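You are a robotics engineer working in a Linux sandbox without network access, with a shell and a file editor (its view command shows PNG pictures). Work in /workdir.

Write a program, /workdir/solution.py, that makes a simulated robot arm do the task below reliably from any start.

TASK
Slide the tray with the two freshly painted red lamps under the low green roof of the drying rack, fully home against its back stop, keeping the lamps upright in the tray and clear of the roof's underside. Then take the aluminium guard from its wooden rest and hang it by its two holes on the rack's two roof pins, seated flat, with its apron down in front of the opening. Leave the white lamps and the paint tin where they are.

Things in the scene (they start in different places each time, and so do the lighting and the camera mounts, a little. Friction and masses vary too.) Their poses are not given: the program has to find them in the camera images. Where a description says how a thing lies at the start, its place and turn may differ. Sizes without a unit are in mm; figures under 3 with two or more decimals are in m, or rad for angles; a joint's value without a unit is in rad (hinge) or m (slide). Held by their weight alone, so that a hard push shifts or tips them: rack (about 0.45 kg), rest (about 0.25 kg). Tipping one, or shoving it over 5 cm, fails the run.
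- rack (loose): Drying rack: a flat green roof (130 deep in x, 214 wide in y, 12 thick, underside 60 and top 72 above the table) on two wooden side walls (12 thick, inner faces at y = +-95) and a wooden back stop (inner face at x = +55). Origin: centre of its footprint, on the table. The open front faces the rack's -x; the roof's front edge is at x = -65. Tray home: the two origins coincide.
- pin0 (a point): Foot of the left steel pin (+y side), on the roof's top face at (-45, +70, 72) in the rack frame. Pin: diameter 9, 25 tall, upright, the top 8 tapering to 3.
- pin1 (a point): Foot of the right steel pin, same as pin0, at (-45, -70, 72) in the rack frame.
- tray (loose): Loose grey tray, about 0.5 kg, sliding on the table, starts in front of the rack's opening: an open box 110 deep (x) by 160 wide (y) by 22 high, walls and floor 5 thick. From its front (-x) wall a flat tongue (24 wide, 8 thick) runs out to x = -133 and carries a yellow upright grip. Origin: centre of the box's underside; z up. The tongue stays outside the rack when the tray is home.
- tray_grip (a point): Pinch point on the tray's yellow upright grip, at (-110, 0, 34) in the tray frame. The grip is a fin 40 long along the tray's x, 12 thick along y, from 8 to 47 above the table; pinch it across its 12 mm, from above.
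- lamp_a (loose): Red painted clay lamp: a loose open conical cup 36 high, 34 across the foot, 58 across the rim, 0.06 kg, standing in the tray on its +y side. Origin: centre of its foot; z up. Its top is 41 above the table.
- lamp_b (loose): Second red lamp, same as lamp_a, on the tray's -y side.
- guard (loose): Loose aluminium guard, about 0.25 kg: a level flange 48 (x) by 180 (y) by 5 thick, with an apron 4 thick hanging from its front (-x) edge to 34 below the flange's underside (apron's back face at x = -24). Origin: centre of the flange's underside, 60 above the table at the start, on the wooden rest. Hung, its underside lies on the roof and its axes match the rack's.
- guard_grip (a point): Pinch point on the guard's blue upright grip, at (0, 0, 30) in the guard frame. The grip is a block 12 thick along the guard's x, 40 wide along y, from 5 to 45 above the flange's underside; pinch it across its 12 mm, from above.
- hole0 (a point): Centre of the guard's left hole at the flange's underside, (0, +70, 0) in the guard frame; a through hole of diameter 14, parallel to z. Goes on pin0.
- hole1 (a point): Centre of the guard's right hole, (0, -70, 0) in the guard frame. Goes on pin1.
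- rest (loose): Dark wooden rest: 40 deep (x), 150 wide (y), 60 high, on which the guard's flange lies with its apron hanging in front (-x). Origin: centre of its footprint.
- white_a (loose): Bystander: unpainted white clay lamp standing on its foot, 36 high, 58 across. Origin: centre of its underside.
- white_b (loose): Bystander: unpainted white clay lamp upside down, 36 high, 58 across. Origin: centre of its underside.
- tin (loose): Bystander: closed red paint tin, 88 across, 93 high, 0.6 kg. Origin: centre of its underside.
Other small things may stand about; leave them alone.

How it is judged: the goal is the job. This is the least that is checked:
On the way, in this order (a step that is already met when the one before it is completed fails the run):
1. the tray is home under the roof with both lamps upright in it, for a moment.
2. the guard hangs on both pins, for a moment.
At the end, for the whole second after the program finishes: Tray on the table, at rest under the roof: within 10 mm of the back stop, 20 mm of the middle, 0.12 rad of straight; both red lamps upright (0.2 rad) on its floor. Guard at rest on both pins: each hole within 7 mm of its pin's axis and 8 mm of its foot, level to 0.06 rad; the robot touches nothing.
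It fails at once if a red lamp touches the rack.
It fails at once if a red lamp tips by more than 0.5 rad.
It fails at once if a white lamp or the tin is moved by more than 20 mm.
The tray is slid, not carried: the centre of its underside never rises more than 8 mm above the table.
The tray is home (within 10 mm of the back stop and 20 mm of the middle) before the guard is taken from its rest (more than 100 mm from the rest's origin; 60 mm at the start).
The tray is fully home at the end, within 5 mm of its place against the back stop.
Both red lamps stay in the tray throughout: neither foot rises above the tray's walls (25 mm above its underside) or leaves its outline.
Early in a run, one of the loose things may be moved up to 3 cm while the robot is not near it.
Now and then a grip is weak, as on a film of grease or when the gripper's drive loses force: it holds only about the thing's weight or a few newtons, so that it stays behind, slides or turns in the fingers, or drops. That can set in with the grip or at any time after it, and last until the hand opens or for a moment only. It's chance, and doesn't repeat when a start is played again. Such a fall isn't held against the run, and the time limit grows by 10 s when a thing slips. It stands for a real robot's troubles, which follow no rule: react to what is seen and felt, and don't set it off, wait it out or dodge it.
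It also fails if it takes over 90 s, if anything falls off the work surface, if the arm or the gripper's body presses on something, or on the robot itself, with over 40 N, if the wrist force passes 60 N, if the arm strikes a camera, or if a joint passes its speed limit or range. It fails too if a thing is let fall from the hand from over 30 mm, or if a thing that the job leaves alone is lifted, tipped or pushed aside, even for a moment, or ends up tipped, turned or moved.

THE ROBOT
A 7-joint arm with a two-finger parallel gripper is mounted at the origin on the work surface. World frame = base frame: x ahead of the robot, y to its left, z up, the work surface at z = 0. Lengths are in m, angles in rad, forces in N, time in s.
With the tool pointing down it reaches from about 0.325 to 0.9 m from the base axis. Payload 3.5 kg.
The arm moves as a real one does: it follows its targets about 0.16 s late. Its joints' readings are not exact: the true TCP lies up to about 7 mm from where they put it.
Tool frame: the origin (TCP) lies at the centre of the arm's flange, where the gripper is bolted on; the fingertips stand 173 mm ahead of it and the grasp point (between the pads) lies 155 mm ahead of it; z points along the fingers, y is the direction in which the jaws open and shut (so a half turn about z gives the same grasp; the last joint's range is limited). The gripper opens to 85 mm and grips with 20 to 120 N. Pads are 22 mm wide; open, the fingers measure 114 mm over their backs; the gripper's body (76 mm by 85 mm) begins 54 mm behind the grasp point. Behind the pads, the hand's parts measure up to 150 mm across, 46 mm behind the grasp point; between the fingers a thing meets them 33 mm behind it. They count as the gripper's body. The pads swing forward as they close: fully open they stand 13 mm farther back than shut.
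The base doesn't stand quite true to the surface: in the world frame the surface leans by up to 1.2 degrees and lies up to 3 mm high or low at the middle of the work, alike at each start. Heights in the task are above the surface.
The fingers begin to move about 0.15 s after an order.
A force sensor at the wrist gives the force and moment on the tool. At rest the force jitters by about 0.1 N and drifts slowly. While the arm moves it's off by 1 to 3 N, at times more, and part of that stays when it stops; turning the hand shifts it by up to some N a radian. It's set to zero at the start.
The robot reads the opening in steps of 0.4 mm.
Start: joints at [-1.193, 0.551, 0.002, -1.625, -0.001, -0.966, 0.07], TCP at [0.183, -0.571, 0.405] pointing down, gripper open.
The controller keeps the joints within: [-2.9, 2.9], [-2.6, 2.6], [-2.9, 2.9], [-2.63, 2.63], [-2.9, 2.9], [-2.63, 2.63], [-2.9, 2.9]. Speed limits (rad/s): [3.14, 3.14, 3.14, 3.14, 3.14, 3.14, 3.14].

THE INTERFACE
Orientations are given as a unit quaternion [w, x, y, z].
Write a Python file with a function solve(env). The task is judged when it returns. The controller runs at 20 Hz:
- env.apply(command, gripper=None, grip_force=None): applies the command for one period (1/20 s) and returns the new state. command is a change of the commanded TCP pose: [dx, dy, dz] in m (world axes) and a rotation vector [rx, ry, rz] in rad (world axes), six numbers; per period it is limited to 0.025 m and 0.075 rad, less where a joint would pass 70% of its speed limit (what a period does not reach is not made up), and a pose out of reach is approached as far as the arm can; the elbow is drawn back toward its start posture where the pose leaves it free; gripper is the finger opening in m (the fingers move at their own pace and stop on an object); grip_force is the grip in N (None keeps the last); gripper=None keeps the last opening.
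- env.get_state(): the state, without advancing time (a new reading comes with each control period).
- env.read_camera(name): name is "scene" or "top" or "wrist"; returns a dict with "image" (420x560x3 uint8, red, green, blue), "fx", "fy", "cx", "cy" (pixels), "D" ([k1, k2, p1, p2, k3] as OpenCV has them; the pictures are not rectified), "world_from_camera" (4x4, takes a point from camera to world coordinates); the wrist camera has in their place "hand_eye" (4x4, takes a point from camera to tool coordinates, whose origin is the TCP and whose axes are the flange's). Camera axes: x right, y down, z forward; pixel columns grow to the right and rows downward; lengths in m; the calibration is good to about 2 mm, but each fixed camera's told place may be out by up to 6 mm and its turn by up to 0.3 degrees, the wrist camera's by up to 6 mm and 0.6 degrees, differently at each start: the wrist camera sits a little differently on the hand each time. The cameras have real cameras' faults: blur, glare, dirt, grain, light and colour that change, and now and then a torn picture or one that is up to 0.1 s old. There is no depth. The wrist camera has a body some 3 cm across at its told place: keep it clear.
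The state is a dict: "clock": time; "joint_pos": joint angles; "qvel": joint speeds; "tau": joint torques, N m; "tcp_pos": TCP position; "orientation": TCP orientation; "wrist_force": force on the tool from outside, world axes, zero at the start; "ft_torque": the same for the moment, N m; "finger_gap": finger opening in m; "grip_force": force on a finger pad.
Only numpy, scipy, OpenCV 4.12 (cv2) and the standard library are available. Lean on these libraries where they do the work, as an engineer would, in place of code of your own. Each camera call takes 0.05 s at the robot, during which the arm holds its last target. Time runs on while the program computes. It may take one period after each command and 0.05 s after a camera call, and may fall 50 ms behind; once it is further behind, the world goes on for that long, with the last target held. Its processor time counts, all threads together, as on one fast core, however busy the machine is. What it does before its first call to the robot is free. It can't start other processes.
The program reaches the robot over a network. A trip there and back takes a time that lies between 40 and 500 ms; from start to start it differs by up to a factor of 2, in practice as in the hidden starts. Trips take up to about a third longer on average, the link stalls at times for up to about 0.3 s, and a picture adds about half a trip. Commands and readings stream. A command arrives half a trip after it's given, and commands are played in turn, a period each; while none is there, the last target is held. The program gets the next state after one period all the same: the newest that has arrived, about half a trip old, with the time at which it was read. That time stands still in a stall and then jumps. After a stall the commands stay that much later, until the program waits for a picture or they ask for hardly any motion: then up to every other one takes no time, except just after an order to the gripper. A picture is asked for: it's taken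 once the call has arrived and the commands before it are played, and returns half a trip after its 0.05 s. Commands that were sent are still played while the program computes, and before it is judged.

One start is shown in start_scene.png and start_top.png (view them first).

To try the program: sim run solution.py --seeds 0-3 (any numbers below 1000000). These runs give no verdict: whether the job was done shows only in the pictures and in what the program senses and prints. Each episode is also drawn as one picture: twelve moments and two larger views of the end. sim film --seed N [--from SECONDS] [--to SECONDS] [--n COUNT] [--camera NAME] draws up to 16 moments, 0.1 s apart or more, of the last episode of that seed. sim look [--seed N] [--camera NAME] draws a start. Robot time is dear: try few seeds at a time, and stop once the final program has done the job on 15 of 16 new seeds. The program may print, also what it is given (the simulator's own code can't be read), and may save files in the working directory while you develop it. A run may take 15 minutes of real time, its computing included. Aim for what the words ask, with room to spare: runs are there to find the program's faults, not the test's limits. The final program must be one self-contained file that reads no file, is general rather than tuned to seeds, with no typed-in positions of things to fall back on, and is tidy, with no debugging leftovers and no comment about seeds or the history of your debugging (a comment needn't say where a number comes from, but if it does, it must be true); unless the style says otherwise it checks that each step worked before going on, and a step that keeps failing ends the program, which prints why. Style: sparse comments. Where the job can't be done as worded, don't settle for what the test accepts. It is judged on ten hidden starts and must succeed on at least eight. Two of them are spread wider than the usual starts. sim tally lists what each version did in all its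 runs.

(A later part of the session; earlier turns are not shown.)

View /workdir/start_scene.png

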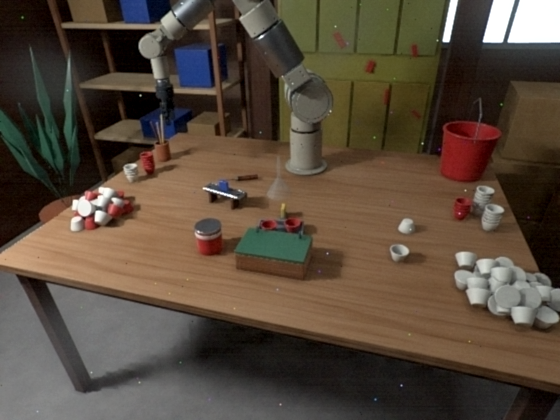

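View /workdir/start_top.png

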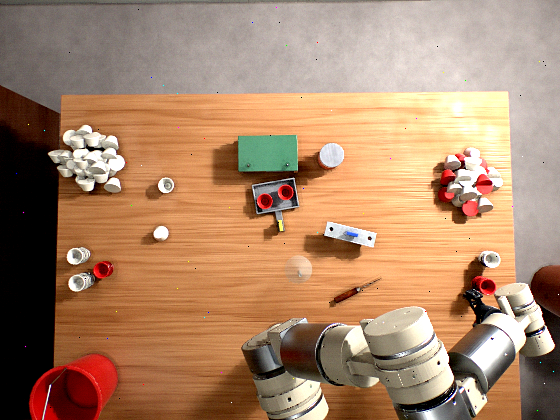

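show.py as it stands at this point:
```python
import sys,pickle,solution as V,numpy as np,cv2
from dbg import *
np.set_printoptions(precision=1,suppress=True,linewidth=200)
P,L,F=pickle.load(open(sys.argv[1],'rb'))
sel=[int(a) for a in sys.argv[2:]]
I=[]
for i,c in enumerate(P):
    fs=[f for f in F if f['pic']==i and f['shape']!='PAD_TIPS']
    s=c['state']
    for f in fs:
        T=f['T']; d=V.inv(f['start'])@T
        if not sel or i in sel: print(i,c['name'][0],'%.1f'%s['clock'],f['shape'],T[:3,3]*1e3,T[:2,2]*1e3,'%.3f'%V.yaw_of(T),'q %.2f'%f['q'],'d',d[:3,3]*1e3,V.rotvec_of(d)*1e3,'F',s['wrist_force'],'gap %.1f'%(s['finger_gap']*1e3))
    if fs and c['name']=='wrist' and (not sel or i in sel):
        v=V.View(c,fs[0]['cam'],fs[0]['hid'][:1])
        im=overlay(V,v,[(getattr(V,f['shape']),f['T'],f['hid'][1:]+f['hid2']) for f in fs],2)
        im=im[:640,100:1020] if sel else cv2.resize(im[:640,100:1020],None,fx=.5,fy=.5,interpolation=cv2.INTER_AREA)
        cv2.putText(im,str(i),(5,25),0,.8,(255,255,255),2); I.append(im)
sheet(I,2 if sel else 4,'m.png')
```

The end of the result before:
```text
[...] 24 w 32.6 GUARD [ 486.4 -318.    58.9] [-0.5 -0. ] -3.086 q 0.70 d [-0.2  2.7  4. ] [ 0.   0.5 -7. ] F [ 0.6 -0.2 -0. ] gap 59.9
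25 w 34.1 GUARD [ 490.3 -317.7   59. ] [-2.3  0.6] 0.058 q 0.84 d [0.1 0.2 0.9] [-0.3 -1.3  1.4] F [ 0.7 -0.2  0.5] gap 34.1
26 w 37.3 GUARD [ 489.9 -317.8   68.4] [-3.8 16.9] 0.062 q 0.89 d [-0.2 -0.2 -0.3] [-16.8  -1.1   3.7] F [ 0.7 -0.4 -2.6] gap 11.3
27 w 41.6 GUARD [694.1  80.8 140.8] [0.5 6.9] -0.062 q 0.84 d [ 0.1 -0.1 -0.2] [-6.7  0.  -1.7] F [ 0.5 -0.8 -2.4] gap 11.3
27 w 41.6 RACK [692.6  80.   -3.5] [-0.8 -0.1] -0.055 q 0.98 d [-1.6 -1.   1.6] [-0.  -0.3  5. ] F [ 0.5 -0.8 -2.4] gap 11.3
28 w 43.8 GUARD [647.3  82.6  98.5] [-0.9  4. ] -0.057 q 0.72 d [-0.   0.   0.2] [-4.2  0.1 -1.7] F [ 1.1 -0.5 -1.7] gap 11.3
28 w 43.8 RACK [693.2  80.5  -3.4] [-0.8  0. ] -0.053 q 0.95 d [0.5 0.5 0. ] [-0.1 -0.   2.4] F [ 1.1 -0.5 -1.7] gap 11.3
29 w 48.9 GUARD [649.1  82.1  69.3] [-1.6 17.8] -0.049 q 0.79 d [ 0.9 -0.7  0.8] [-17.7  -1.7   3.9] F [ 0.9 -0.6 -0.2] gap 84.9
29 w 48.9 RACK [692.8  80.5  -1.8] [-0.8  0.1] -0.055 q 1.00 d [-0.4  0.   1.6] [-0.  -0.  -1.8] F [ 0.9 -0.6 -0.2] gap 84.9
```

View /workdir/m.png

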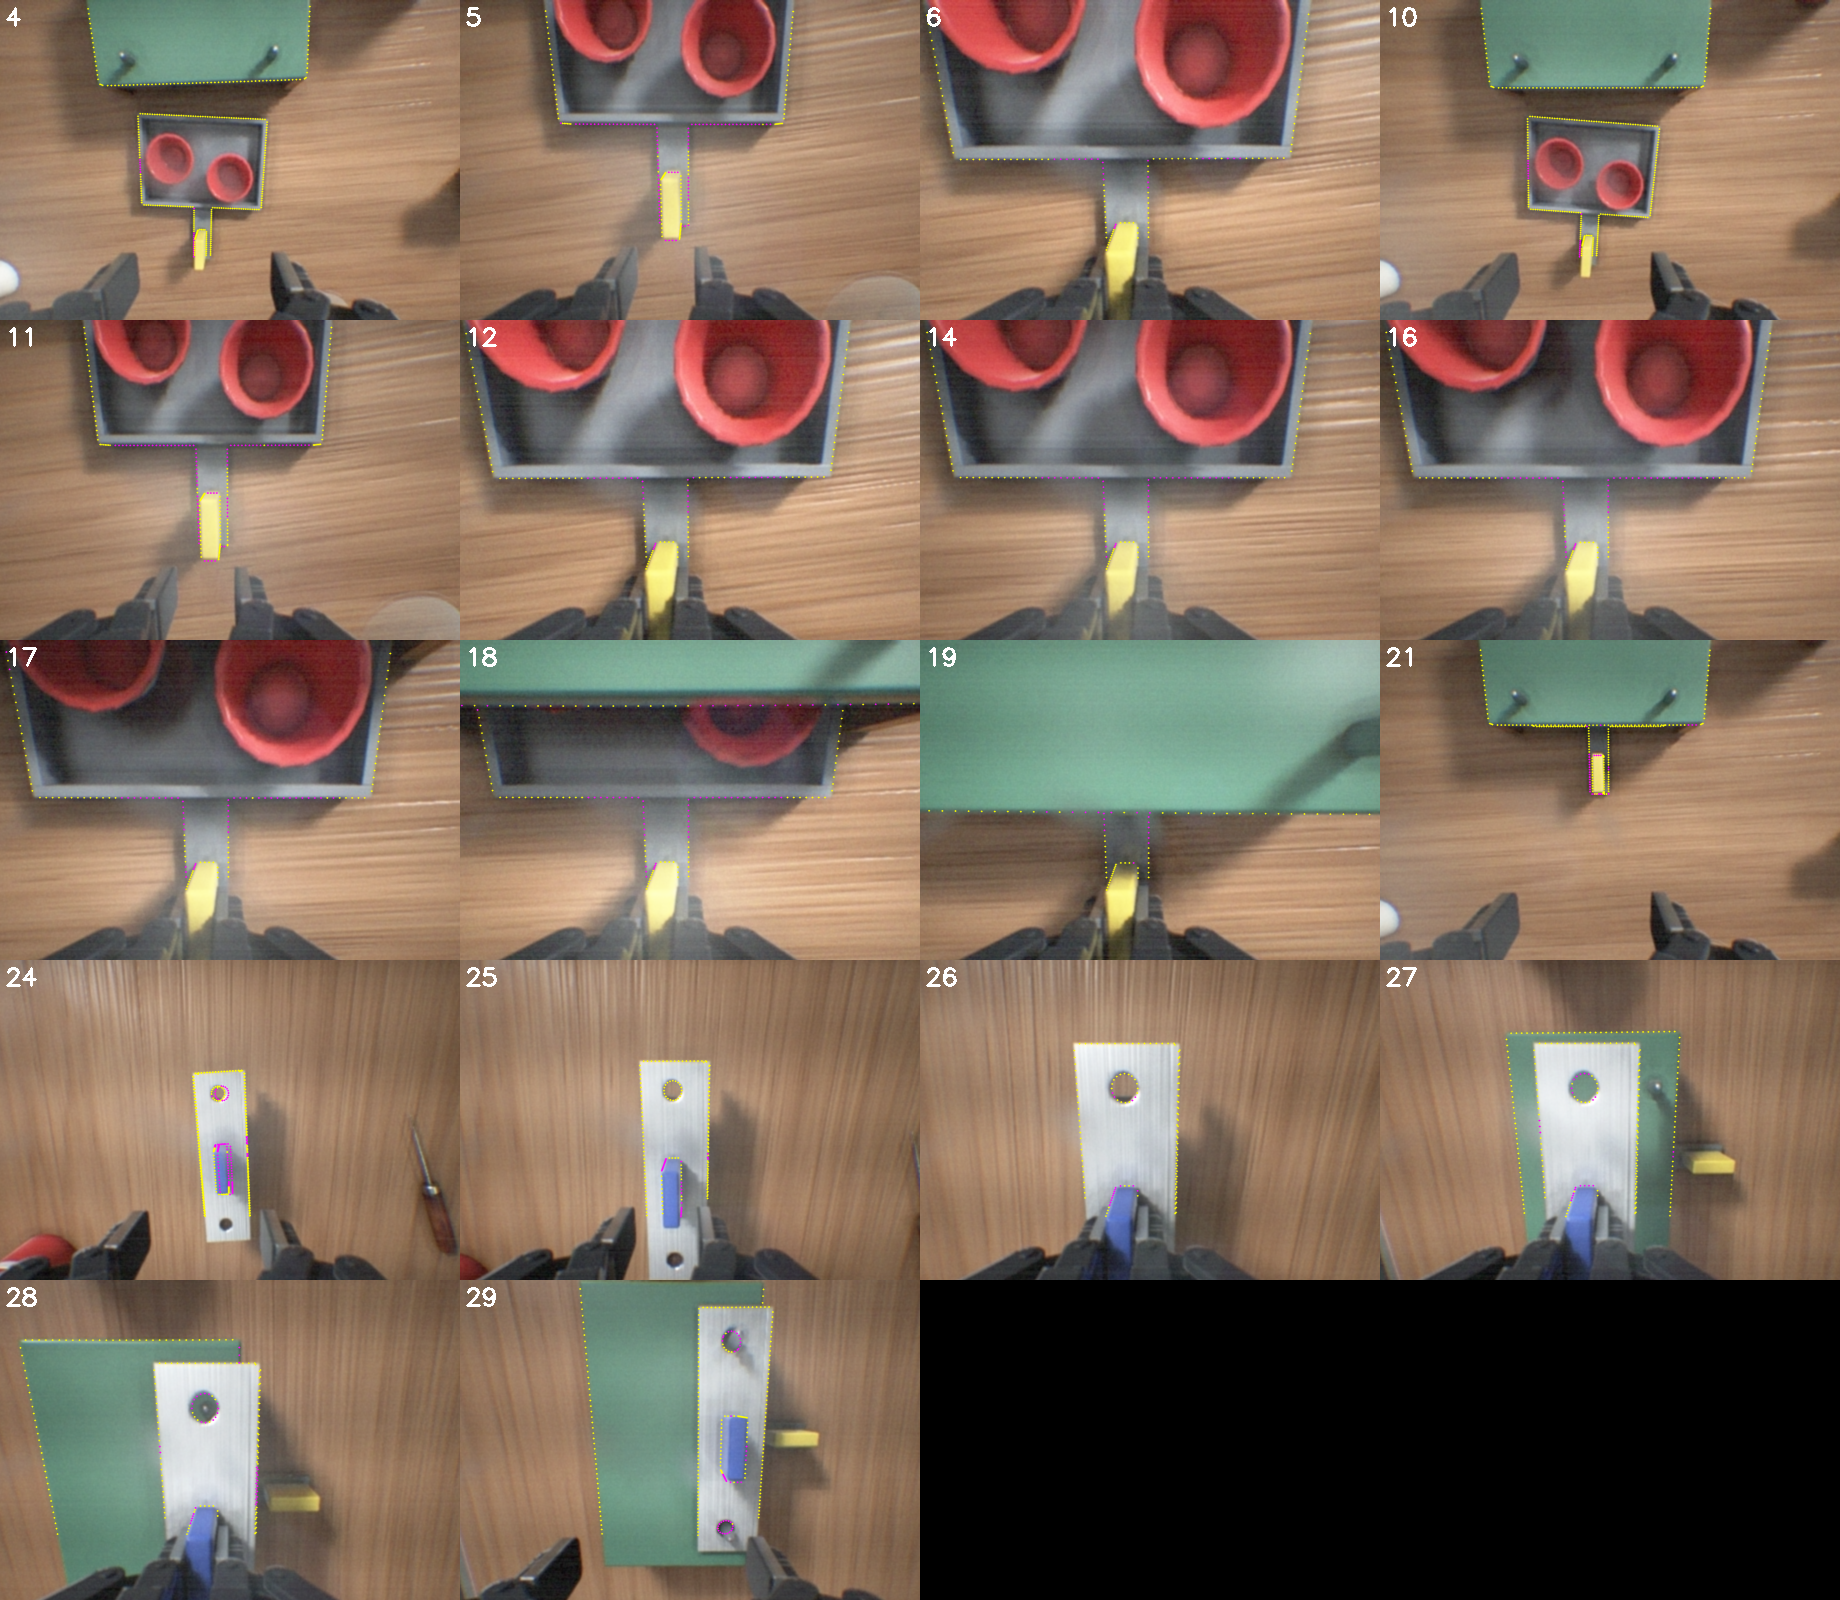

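```bash
cd /workdir; cat > lg.py <<'E'
import sys,pickle,numpy as np
np.set_printoptions(precision=2,suppress=True,linewidth=200,floatmode='fixed')
P,L,F=pickle.load(open(sys.argv[1],'rb')); a,b=map(float,sys.argv[2:4]); k=int(sys.argv[4]) if len(sys.argv)>4 else 1
p=np.zeros(3)
for i,(c,g,s) in enumerate(L):
    if a<s['clock']<b:
        p+=c[:3]
        if i%k==0: print('%.2f'%s['clock'],p*1e3,s['tcp_pos']*1e3,s['wrist_force'],s['ft_torque'],'%.1f %.0f'%(s['finger_gap']*1e3,s['grip_force']))
E
python3 lg.py data/r_9303.pkl 15.3 27.5 2; echo; python3 lg.py data/r_9303.pkl 43.5 48 2; python3 show.py data/r_9303.pkl 11 19 21 28 >/dev/null
```

View /workdir/m.png

```text
15.32 [ 0.00  0.00 -1.06] [433.62 115.67 201.92] [-3.14 -0.31 -0.09] [-0.02  0.08 -0.06] 31.9 0
15.42 [ 0.00  0.00 -1.42] [433.50 115.57 195.14] [-2.58  0.13  0.07] [-0.02  0.08 -0.06] 31.9 0
15.53 [ 0.00  0.00 -1.42] [433.40 115.49 188.69] [-2.89 -0.85  0.03] [-0.02  0.08 -0.06] 31.9 0
15.62 [ 0.00  0.00 -1.42] [433.35 115.45 184.98] [-2.85 -0.38 -0.11] [-0.01  0.08 -0.06] 31.9 0
15.72 [ 0.00  0.00 -1.42] [433.39 115.46 183.77] [-2.86 -0.00  0.13] [-0.01  0.09 -0.07] 31.9 0
15.82 [ 0.00  0.00 -1.42] [433.43 115.54 183.70] [-2.74 -0.35  0.01] [-0.01  0.07 -0.07] 31.9 0
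15.92 [ 0.00  0.00 -1.42] [433.35 115.57 183.65] [-2.67 -0.29  0.07] [-0.01  0.07 -0.06] 31.9 0
16.02 [ 0.00  0.00 -1.42] [433.21 115.59 183.49] [-2.69 -0.31  0.20] [-0.01  0.08 -0.06] 31.9 0
16.12 [ 0.00  0.00 -1.42] [433.24 115.48 183.37] [-2.91 -0.44  0.33] [-0.01  0.08 -0.06] 31.9 0
16.23 [ 0.00  0.00 -1.42] [433.41 115.44 183.38] [-3.04 -0.53  0.03] [-0.01  0.08 -0.07] 25.0 0
16.32 [ 0.00  0.00 -1.42] [433.55 115.54 183.52] [-4.94  0.83  1.89] [-0.22  0.54  0.02] 11.3 49
16.43 [ 0.00  0.00 -1.42] [433.52 115.57 183.50] [-2.21  0.70  1.04] [-0.37  0.09  0.02] 11.3 49
16.52 [ 0.00  0.00 -1.42] [433.52 115.58 183.50] [-2.87  0.41  3.86] [-0.41  0.19  0.02] 11.3 50
17.34 [ 0.36 -0.32 -1.40] [433.54 115.58 183.49] [-3.02  1.00  5.58] [-0.32  0.17  0.04] 11.3 50
17.44 [ 3.08 -2.72 -1.30] [433.54 115.58 183.49] [-2.84  1.09  5.47] [-0.33  0.18  0.03] 11.3 50
17.54 [ 7.66 -6.75 -1.13] [433.54 115.58 183.49] [-2.94  1.06  5.52] [-0.32  0.18  0.03] 11.3 50
17.64 [ 12.64 -11.15  -0.94] [433.66 115.55 183.49] [-4.25  2.14  5.74] [-0.15  0.30 -0.06] 11.3 50
17.74 [ 16.44 -14.50  -0.80] [434.84 113.65 183.52] [-6.62  2.18  4.42] [-0.01  0.49  0.04] 11.3 50
17.84 [ 17.86 -15.75  -0.75] [438.82 109.84 183.59] [-6.82  1.45  3.61] [-0.19  0.52 -0.05] 11.3 50
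17.94 [ 17.86 -15.75  -0.75] [443.95 105.59 183.68] [-5.27  0.04  1.45] [-0.32  0.48 -0.12] 11.3 49
18.02 [ 17.86 -15.75  -0.75] [447.20 102.67 183.74] [-5.84  0.66  0.98] [-0.35  0.53 -0.12] 11.3 49
18.14 [ 17.86 -15.75  -0.75] [450.31  99.96 183.82] [-4.22 -0.32 -0.54] [-0.41  0.48 -0.15] 11.3 49
18.24 [ 17.86 -15.75  -0.75] [450.78  99.54 183.85] [-5.25 -0.37 -1.40] [-0.50  0.48 -0.24] 11.3 49
18.98 [ 18.24 -15.80  -0.76] [451.41  99.80 184.01] [-3.42 -1.77 -3.35] [-0.63  0.30 -0.29] 11.3 49
19.07 [ 21.11 -16.18  -0.82] [451.41  99.79 184.02] [-3.29 -1.87 -3.40] [-0.63  0.29 -0.28] 11.3 49
19.17 [ 26.30 -16.86  -0.93] [451.41  99.79 184.03] [-3.15 -1.98 -3.50] [-0.63  0.26 -0.28] 11.3 49
19.27 [ 32.77 -17.71  -1.07] [451.58  99.81 184.09] [-4.20 -1.59 -3.40] [-0.57  0.40 -0.30] 11.3 49
19.38 [ 39.24 -18.56  -1.21] [453.26 100.16 184.02] [-5.23 -0.79 -2.11] [-0.51  0.46 -0.25] 11.3 49
19.47 [ 44.43 -19.24  -1.32] [457.18  99.88 183.96] [-6.02 -0.01 -0.16] [-0.50  0.56 -0.22] 11.3 49
19.57 [ 47.31 -19.62  -1.38] [463.66  98.61 183.95] [-6.65  0.18  4.98] [-0.51  0.74 -0.17] 11.3 50
19.67 [ 47.68 -19.67  -1.39] [469.26  97.46 184.01] [-8.84  0.77 11.89] [-0.44  1.08 -0.18] 11.3 51
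19.77 [ 47.68 -19.67  -1.39] [475.04  96.36 184.07] [-9.51  0.38 14.82] [-0.43  1.25 -0.20] 11.3 51
19.88 [ 47.68 -19.67  -1.39] [478.62  95.73 184.11] [-9.94  0.63 16.76] [-0.43  1.35 -0.20] 11.3 52
19.98 [ 47.68 -19.67  -1.39] [479.93  95.50 184.13] [-11.12   0.71  17.30] [-0.41  1.37 -0.20] 11.3 52
20.07 [ 47.68 -19.67  -1.39] [480.23  95.46 184.13] [-10.89   0.78  16.60] [-0.39  1.33 -0.22] 11.3 52
20.66 [ 49.16 -19.78  -1.35] [480.66  95.25 184.14] [-10.57   1.50  15.78] [-0.27  1.30 -0.19] 11.3 51
20.75 [ 53.32 -20.07  -1.24] [480.66  95.25 184.14] [-10.61   1.60  16.02] [-0.26  1.32 -0.19] 11.3 51
20.84 [ 59.32 -20.50  -1.08] [480.67  95.25 184.14] [-10.63   1.33  15.67] [-0.26  1.30 -0.19] 11.3 51
20.96 [ 65.98 -20.97  -0.90] [481.60  95.24 184.15] [-10.72   0.25  14.87] [-0.52  1.21 -0.19] 11.3 51
21.06 [ 71.98 -21.40  -0.73] [484.86  95.12 184.20] [-10.62  -0.70  13.50] [-0.57  1.18 -0.22] 11.3 51
21.16 [ 76.13 -21.69  -0.62] [489.88  94.80 184.26] [-10.28  -0.41  12.31] [-0.55  1.12 -0.21] 11.3 51
21.25 [ 77.61 -21.80  -0.58] [495.74  94.31 184.34] [-8.88  0.84 10.96] [-0.52  1.07 -0.21] 11.3 51
21.36 [ 77.61 -21.80  -0.58] [502.47  93.62 184.42] [-8.36  0.27 10.26] [-0.48  1.03 -0.20] 11.3 51
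21.46 [ 77.61 -21.80  -0.58] [507.26  93.05 184.49] [-7.69  0.61 10.29] [-0.46  1.01 -0.19] 11.3 51
21.56 [ 77.61 -21.80  -0.58] [509.75  92.75 184.52] [-8.33 -0.27  9.54] [-0.43  1.01 -0.19] 11.3 51
21.66 [ 77.61 -21.80  -0.58] [510.32  92.70 184.52] [-8.43 -0.05  9.12] [-0.47  0.98 -0.19] 11.3 51
22.07 [ 77.98 -21.82  -0.57] [510.58  92.72 184.52] [-8.22 -0.66  8.48] [-0.54  0.93 -0.20] 11.3 50
22.18 [ 80.88 -22.00  -0.49] [510.58  92.71 184.53] [-8.05 -0.49  8.53] [-0.55  0.94 -0.19] 11.3 50
22.27 [ 86.08 -22.32  -0.35] [510.58  92.71 184.53] [-8.35 -0.40  8.57] [-0.54  0.96 -0.19] 11.3 50
22.38 [ 92.58 -22.73  -0.17] [510.92  92.75 184.53] [-7.97 -0.77  7.69] [-0.58  0.90 -0.20] 11.3 50
22.48 [ 99.07 -23.13   0.00] [512.87  92.65 184.56] [-7.73  0.25  5.61] [-0.49  0.82 -0.19] 11.3 50
22.58 [104.28 -23.46   0.14] [517.81  92.22 184.62] [-7.08 -0.43  4.32] [-0.47  0.76 -0.18] 11.3 50
22.68 [107.17 -23.64   0.22] [523.89  92.01 184.69] [-7.70  0.26  4.65] [-0.57  0.84 -0.23] 11.3 50
22.77 [107.55 -23.66   0.23] [529.77  91.71 184.77] [-7.11 -0.62  5.99] [-0.55  0.84 -0.22] 11.3 50
22.88 [107.55 -23.66   0.23] [535.72  91.25 184.84] [-7.00  0.67  5.99] [-0.55  0.85 -0.22] 11.3 50
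22.98 [107.55 -23.66   0.23] [539.20  90.96 184.88] [-7.13  0.19  6.39] [-0.54  0.86 -0.22] 11.3 50
23.07 [107.55 -23.66   0.23] [540.34  90.87 184.89] [-7.31 -0.72  5.91] [-0.53  0.86 -0.21] 11.3 50
23.18 [107.55 -23.66   0.23] [540.63  90.87 184.90] [-7.16 -0.67  4.95] [-0.57  0.79 -0.20] 11.3 50
23.57 [109.03 -23.77   0.27] [540.81  90.91 184.89] [-7.00 -1.92  5.98] [-0.80  0.77 -0.23] 11.3 50
23.69 [113.18 -24.06   0.36] [540.82  90.91 184.90] [-7.11 -2.02  5.92] [-0.80  0.78 -0.24] 11.3 50
23.79 [119.18 -24.49   0.50] [540.84  90.92 184.89] [-7.25 -1.74  5.80] [-0.77  0.82 -0.24] 11.3 50
23.89 [125.84 -24.96   0.66] [542.07  91.15 184.92] [-6.57 -1.25  1.92] [-0.76  0.67 -0.27] 11.3 49
23.99 [131.83 -25.39   0.80] [545.64  91.42 184.97] [-6.18 -0.48  0.86] [-0.69  0.70 -0.30] 11.3 49
24.07 [135.99 -25.68   0.90] [550.15  91.29 185.03] [-5.56 -0.19  0.79] [-0.65  0.68 -0.27] 11.3 49
24.18 [137.47 -25.79   0.93] [557.04  90.79 185.14] [-5.69 -0.66  0.36] [-0.61  0.65 -0.27] 11.3 49
24.29 [137.47 -25.79   0.93] [563.57  90.21 185.23] [-4.86 -0.58  0.00] [-0.58  0.61 -0.24] 11.3 49
24.38 [137.47 -25.79   0.93] [567.74  89.84 185.31] [-4.70 -0.68  0.03] [-0.57  0.59 -0.25] 11.3 49
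24.48 [137.47 -25.79   0.93] [570.04  89.65 185.38] [-4.66 -0.78 -1.46] [-0.54  0.55 -0.24] 11.3 49
24.59 [137.47 -25.79   0.93] [570.51  89.65 185.46] [-4.62 -1.14 -2.46] [-0.51  0.48 -0.25] 11.3 49
25.00 [137.54 -25.80   0.93] [570.76  89.72 185.45] [-4.88 -1.19 -2.17] [-0.55  0.48 -0.26] 11.3 49
25.09 [138.10 -25.85   0.91] [570.77  89.72 185.44] [-4.84 -0.78 -1.95] [-0.54  0.48 -0.26] 11.3 49
25.18 [139.17 -25.95   0.86] [570.78  89.72 185.45] [-5.01 -0.85 -2.08] [-0.53  0.48 -0.27] 11.3 49
25.29 [140.64 -26.09   0.80] [570.89  89.70 185.53] [-4.66 -0.88 -2.84] [-0.49  0.48 -0.26] 11.3 49
25.40 [142.37 -26.26   0.72] [571.34  89.72 185.65] [-4.49 -0.86 -3.60] [-0.43  0.50 -0.23] 11.3 49
25.50 [144.19 -26.43   0.65] [572.29  89.74 185.95] [-3.93 -0.92 -4.52] [-0.31  0.57 -0.18] 11.3 49
25.59 [145.92 -26.60   0.57] [573.46  89.74 186.07] [-4.08 -0.94 -5.24] [-0.21  0.60 -0.14] 11.3 49
25.68 [147.39 -26.74   0.51] [574.89  89.60 185.90] [-4.30 -0.33 -4.21] [-0.23  0.55 -0.12] 11.3 49
25.80 [148.46 -26.84   0.46] [576.95  89.29 185.71] [-4.14  0.30 -3.27] [-0.27  0.50 -0.12] 11.3 49
25.90 [149.02 -26.90   0.44] [578.66  89.04 185.61] [-4.77 -0.00 -2.08] [-0.33  0.50 -0.14] 11.3 49
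26.00 [149.10 -26.90   0.44] [580.14  88.83 185.54] [-5.49  0.37 -0.87] [-0.30  0.64 -0.17] 11.3 49
26.01 [149.10 -26.90   0.44] [580.21  88.82 185.53] [-6.01  0.54 -0.68] [-0.32  0.69 -0.16] 11.3 49
26.20 [149.10 -26.90   0.44] [581.89  88.58 185.42] [-6.66  0.68  1.50] [-0.46  0.82 -0.16] 11.3 49
26.30 [149.10 -26.90   0.44] [582.22  88.52 185.40] [-7.33  0.49  2.23] [-0.50  0.89 -0.17] 11.3 50
26.38 [149.10 -26.90   0.44] [582.28  88.52 185.40] [-7.41  0.59  2.43] [-0.51  0.91 -0.17] 11.3 50
26.48 [149.10 -26.90   0.44] [582.34  88.51 185.40] [-7.58  0.39  3.16] [-0.51  0.93 -0.17] 11.3 50
26.60 [149.10 -26.90   0.44] [582.38  88.51 185.39] [-7.67  0.31  3.73] [-0.52  0.97 -0.17] 11.3 50
26.70 [149.10 -26.90   0.44] [583.46  88.64 185.35] [-2.83  0.08  0.50] [-0.00  0.07 -0.07] 17.4 0
26.80 [149.10 -26.90   0.44] [583.86  88.67 185.58] [-2.88 -0.76  0.28] [-0.03  0.09 -0.06] 31.2 0
26.90 [149.10 -26.90   5.91] [583.71  88.74 185.45] [-3.20 -0.56  0.16] [-0.02  0.09 -0.06] 31.9 0
26.99 [149.10 -26.90  20.59] [583.45  88.71 185.37] [-3.01 -0.57 -0.20] [-0.02  0.09 -0.07] 31.9 0
27.09 [149.10 -26.90  39.82] [582.97  88.65 185.21] [-2.89 -0.64 -0.03] [-0.03  0.09 -0.07] 31.9 0
27.20 [149.10 -26.90  57.50] [582.07  88.54 186.86] [-3.32 -1.28 -1.31] [-0.02  0.09 -0.07] 31.9 0
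27.30 [149.10 -26.90  68.00] [581.68  88.51 196.82] [-2.86 -0.83  0.06] [-0.02  0.07 -0.06] 31.9 0
27.40 [148.47 -26.87  70.74] [582.02  88.54 214.45] [-3.48 -0.39 -1.28] [-0.02  0.09 -0.07] 31.9 0
27.49 [143.57 -26.62  81.19] [582.85  88.51 232.55] [-3.68 -0.63  0.05] [-0.02  0.06 -0.06] 31.9 0

43.95 [ 0.33 -0.17 -0.68] [647.27  78.46 283.58] [ 0.75 -0.52 -2.01] [-0.05 -0.05 -0.01] 11.3 50
44.05 [ 0.86 -0.44 -1.78] [647.28  78.47 283.69] [ 1.31 -0.43 -2.14] [-0.05 -0.05 -0.00] 11.3 50
44.14 [ 0.96 -0.48 -2.03] [647.29  78.49 283.72] [ 1.15 -0.55 -1.91] [-0.05 -0.04 -0.01] 11.3 50
44.25 [ 0.96 -0.48 -2.51] [647.57  78.47 283.54] [ 1.00 -0.20 -2.22] [-0.05 -0.05 -0.01] 11.3 50
44.35 [ 0.96 -0.48 -3.42] [647.97  78.08 283.07] [ 0.58 -0.45 -2.29] [-0.05 -0.06 -0.00] 11.3 50
44.45 [ 0.96 -0.48 -4.71] [648.11  77.82 282.22] [ 0.72 -0.02 -2.02] [-0.07 -0.04 -0.01] 11.3 50
44.55 [ 0.96 -0.48 -6.29] [648.32  77.92 281.71] [ 0.66 -0.26 -2.18] [-0.05 -0.04 -0.01] 11.3 50
44.65 [ 0.96 -0.48 -8.06] [648.36  78.00 280.92] [ 1.14 -0.01 -2.24] [-0.05 -0.05 -0.00] 11.3 50
44.75 [ 0.96 -0.49 -9.89] [648.29  78.02 279.63] [ 1.06 -0.59 -2.44] [-0.05 -0.04 -0.01] 11.3 50
44.85 [  0.96  -0.49 -11.65] [648.26  78.02 278.05] [ 1.24 -0.73 -2.25] [-0.05 -0.06 -0.00] 11.3 50
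44.95 [  0.96  -0.49 -13.23] [648.25  78.00 276.31] [ 0.54 -0.32 -2.17] [-0.05 -0.05 -0.01] 11.3 50
45.04 [  0.97  -0.49 -14.53] [648.24  78.00 274.64] [ 0.85 -0.55 -2.01] [-0.05 -0.04 -0.01] 11.3 50
45.15 [  0.97  -0.49 -15.44] [648.24  77.99 272.71] [ 1.18 -0.20 -1.88] [-0.05 -0.04 -0.01] 11.3 50
45.24 [  0.97  -0.49 -15.91] [648.23  77.99 271.21] [ 1.25 -0.52 -1.96] [-0.05 -0.05 -0.02] 11.3 50
45.34 [  0.97  -0.49 -16.20] [648.23  77.98 269.82] [ 0.68 -0.18 -1.99] [-0.05 -0.05 -0.01] 11.3 50
45.45 [  0.97  -0.49 -17.87] [648.24  77.98 268.75] [ 1.10 -0.23 -2.43] [-0.06 -0.06 -0.01] 11.3 50
45.53 [  0.97  -0.49 -20.69] [648.24  77.98 268.20] [ 1.01 -0.28 -1.96] [-0.05 -0.04 -0.01] 11.3 50
45.65 [  0.97  -0.49 -23.76] [648.28  77.98 267.80] [ 0.87 -0.29 -1.88] [-0.05 -0.04 -0.01] 11.3 50
45.74 [  0.97  -0.49 -26.10] [648.39  77.99 266.98] [ 0.80 -0.00 -1.57] [-0.05 -0.05 -0.01] 11.3 50
45.84 [  0.98  -0.49 -26.97] [648.34  78.00 264.67] [ 0.62 -0.33 -2.01] [-0.06 -0.04 -0.00] 11.3 50
45.94 [  0.98  -0.49 -27.04] [648.22  78.00 261.50] [ 0.97 -0.25 -2.50] [-0.05 -0.05 -0.02] 11.3 50
46.04 [  0.98  -0.49 -27.23] [648.14  77.99 258.64] [ 1.08 -0.18 -2.29] [-0.05 -0.04 -0.01] 11.3 50
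46.14 [  0.98  -0.49 -27.55] [648.23  78.00 257.35] [-0.04  0.35  1.95] [-0.27  0.08 -0.08] 11.3 51
46.24 [  0.98  -0.49 -27.55] [648.41  77.89 257.32] [0.06 0.05 1.91] [-0.27  0.06 -0.06] 11.3 51
46.35 [  0.98  -0.49 -27.55] [648.38  77.90 257.25] [-0.49  0.31  2.95] [-0.34  0.12 -0.08] 11.3 51
46.43 [  0.98  -0.49 -27.55] [648.40  77.95 257.09] [-0.79  0.31  4.49] [-0.44  0.17 -0.11] 11.3 51
46.55 [  0.98  -0.49 -27.55] [648.43  78.00 256.94] [-0.81  0.75  6.23] [-0.51  0.22 -0.13] 11.3 51
46.65 [  0.98  -0.49 -27.55] [648.43  78.01 256.93] [-1.07  0.61  6.53] [-0.52  0.24 -0.14] 11.3 51
46.75 [  0.98  -0.49 -27.55] [648.45  78.01 256.90] [-1.00 -1.32  2.45] [-0.35  0.15 -0.10] 12.0 15
46.85 [  0.98  -0.49 -27.55] [648.25  78.00 255.92] [ 0.59 -0.47  0.03] [-0.03  0.00 -0.00] 25.8 0
46.94 [  0.97  -0.52 -26.19] [648.29  78.03 255.95] [ 0.83 -0.51 -0.14] [-0.03 -0.03 -0.00] 31.9 0
47.05 [  0.96  -0.80 -16.30] [648.30  77.97 255.91] [ 0.63 -0.57  0.10] [-0.04 -0.03 -0.00] 31.9 0
47.15 [ 0.94 -1.22 -1.15] [648.33  77.99 255.91] [ 0.71 -0.66 -0.25] [-0.04 -0.03 -0.01] 31.9 0
47.24 [ 0.92 -1.58 12.18] [648.08  77.99 256.07] [ 1.19 -0.37 -0.43] [-0.03 -0.05 -0.01] 31.9 0
47.35 [ 0.91 -1.73 17.44] [646.99  77.66 261.56] [ 0.37 -0.48 -1.39] [-0.03 -0.02 -0.02] 31.9 0
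47.45 [ 4.66  2.14 19.46] [647.82  77.31 275.57] [ 0.74  0.84 -1.02] [-0.03 -0.04 -0.01] 31.9 0
47.54 [14.69 12.51 24.90] [648.61  76.99 290.05] [-0.12  1.07  0.77] [-0.04 -0.03  0.00] 31.9 0
47.63 [27.84 26.09 32.03] [648.88  76.82 299.60] [ 0.85 -0.77  0.71] [-0.04 -0.02  0.00] 31.9 0
47.75 [39.92 38.58 38.57] [650.49  77.91 302.93] [-0.02 -1.36 -0.81] [-0.09  0.02 -0.01] 39.2 0
47.83 [47.10 46.00 42.46] [656.38  83.40 306.05] [ 1.36 -0.37 -0.52] [-0.08  0.02 -0.01] 51.5 0
47.93 [48.06 46.98 42.98] [667.63  95.81 311.53] [ 0.64 -0.41 -1.12] [-0.03 -0.01 -0.00] 66.1 0
```

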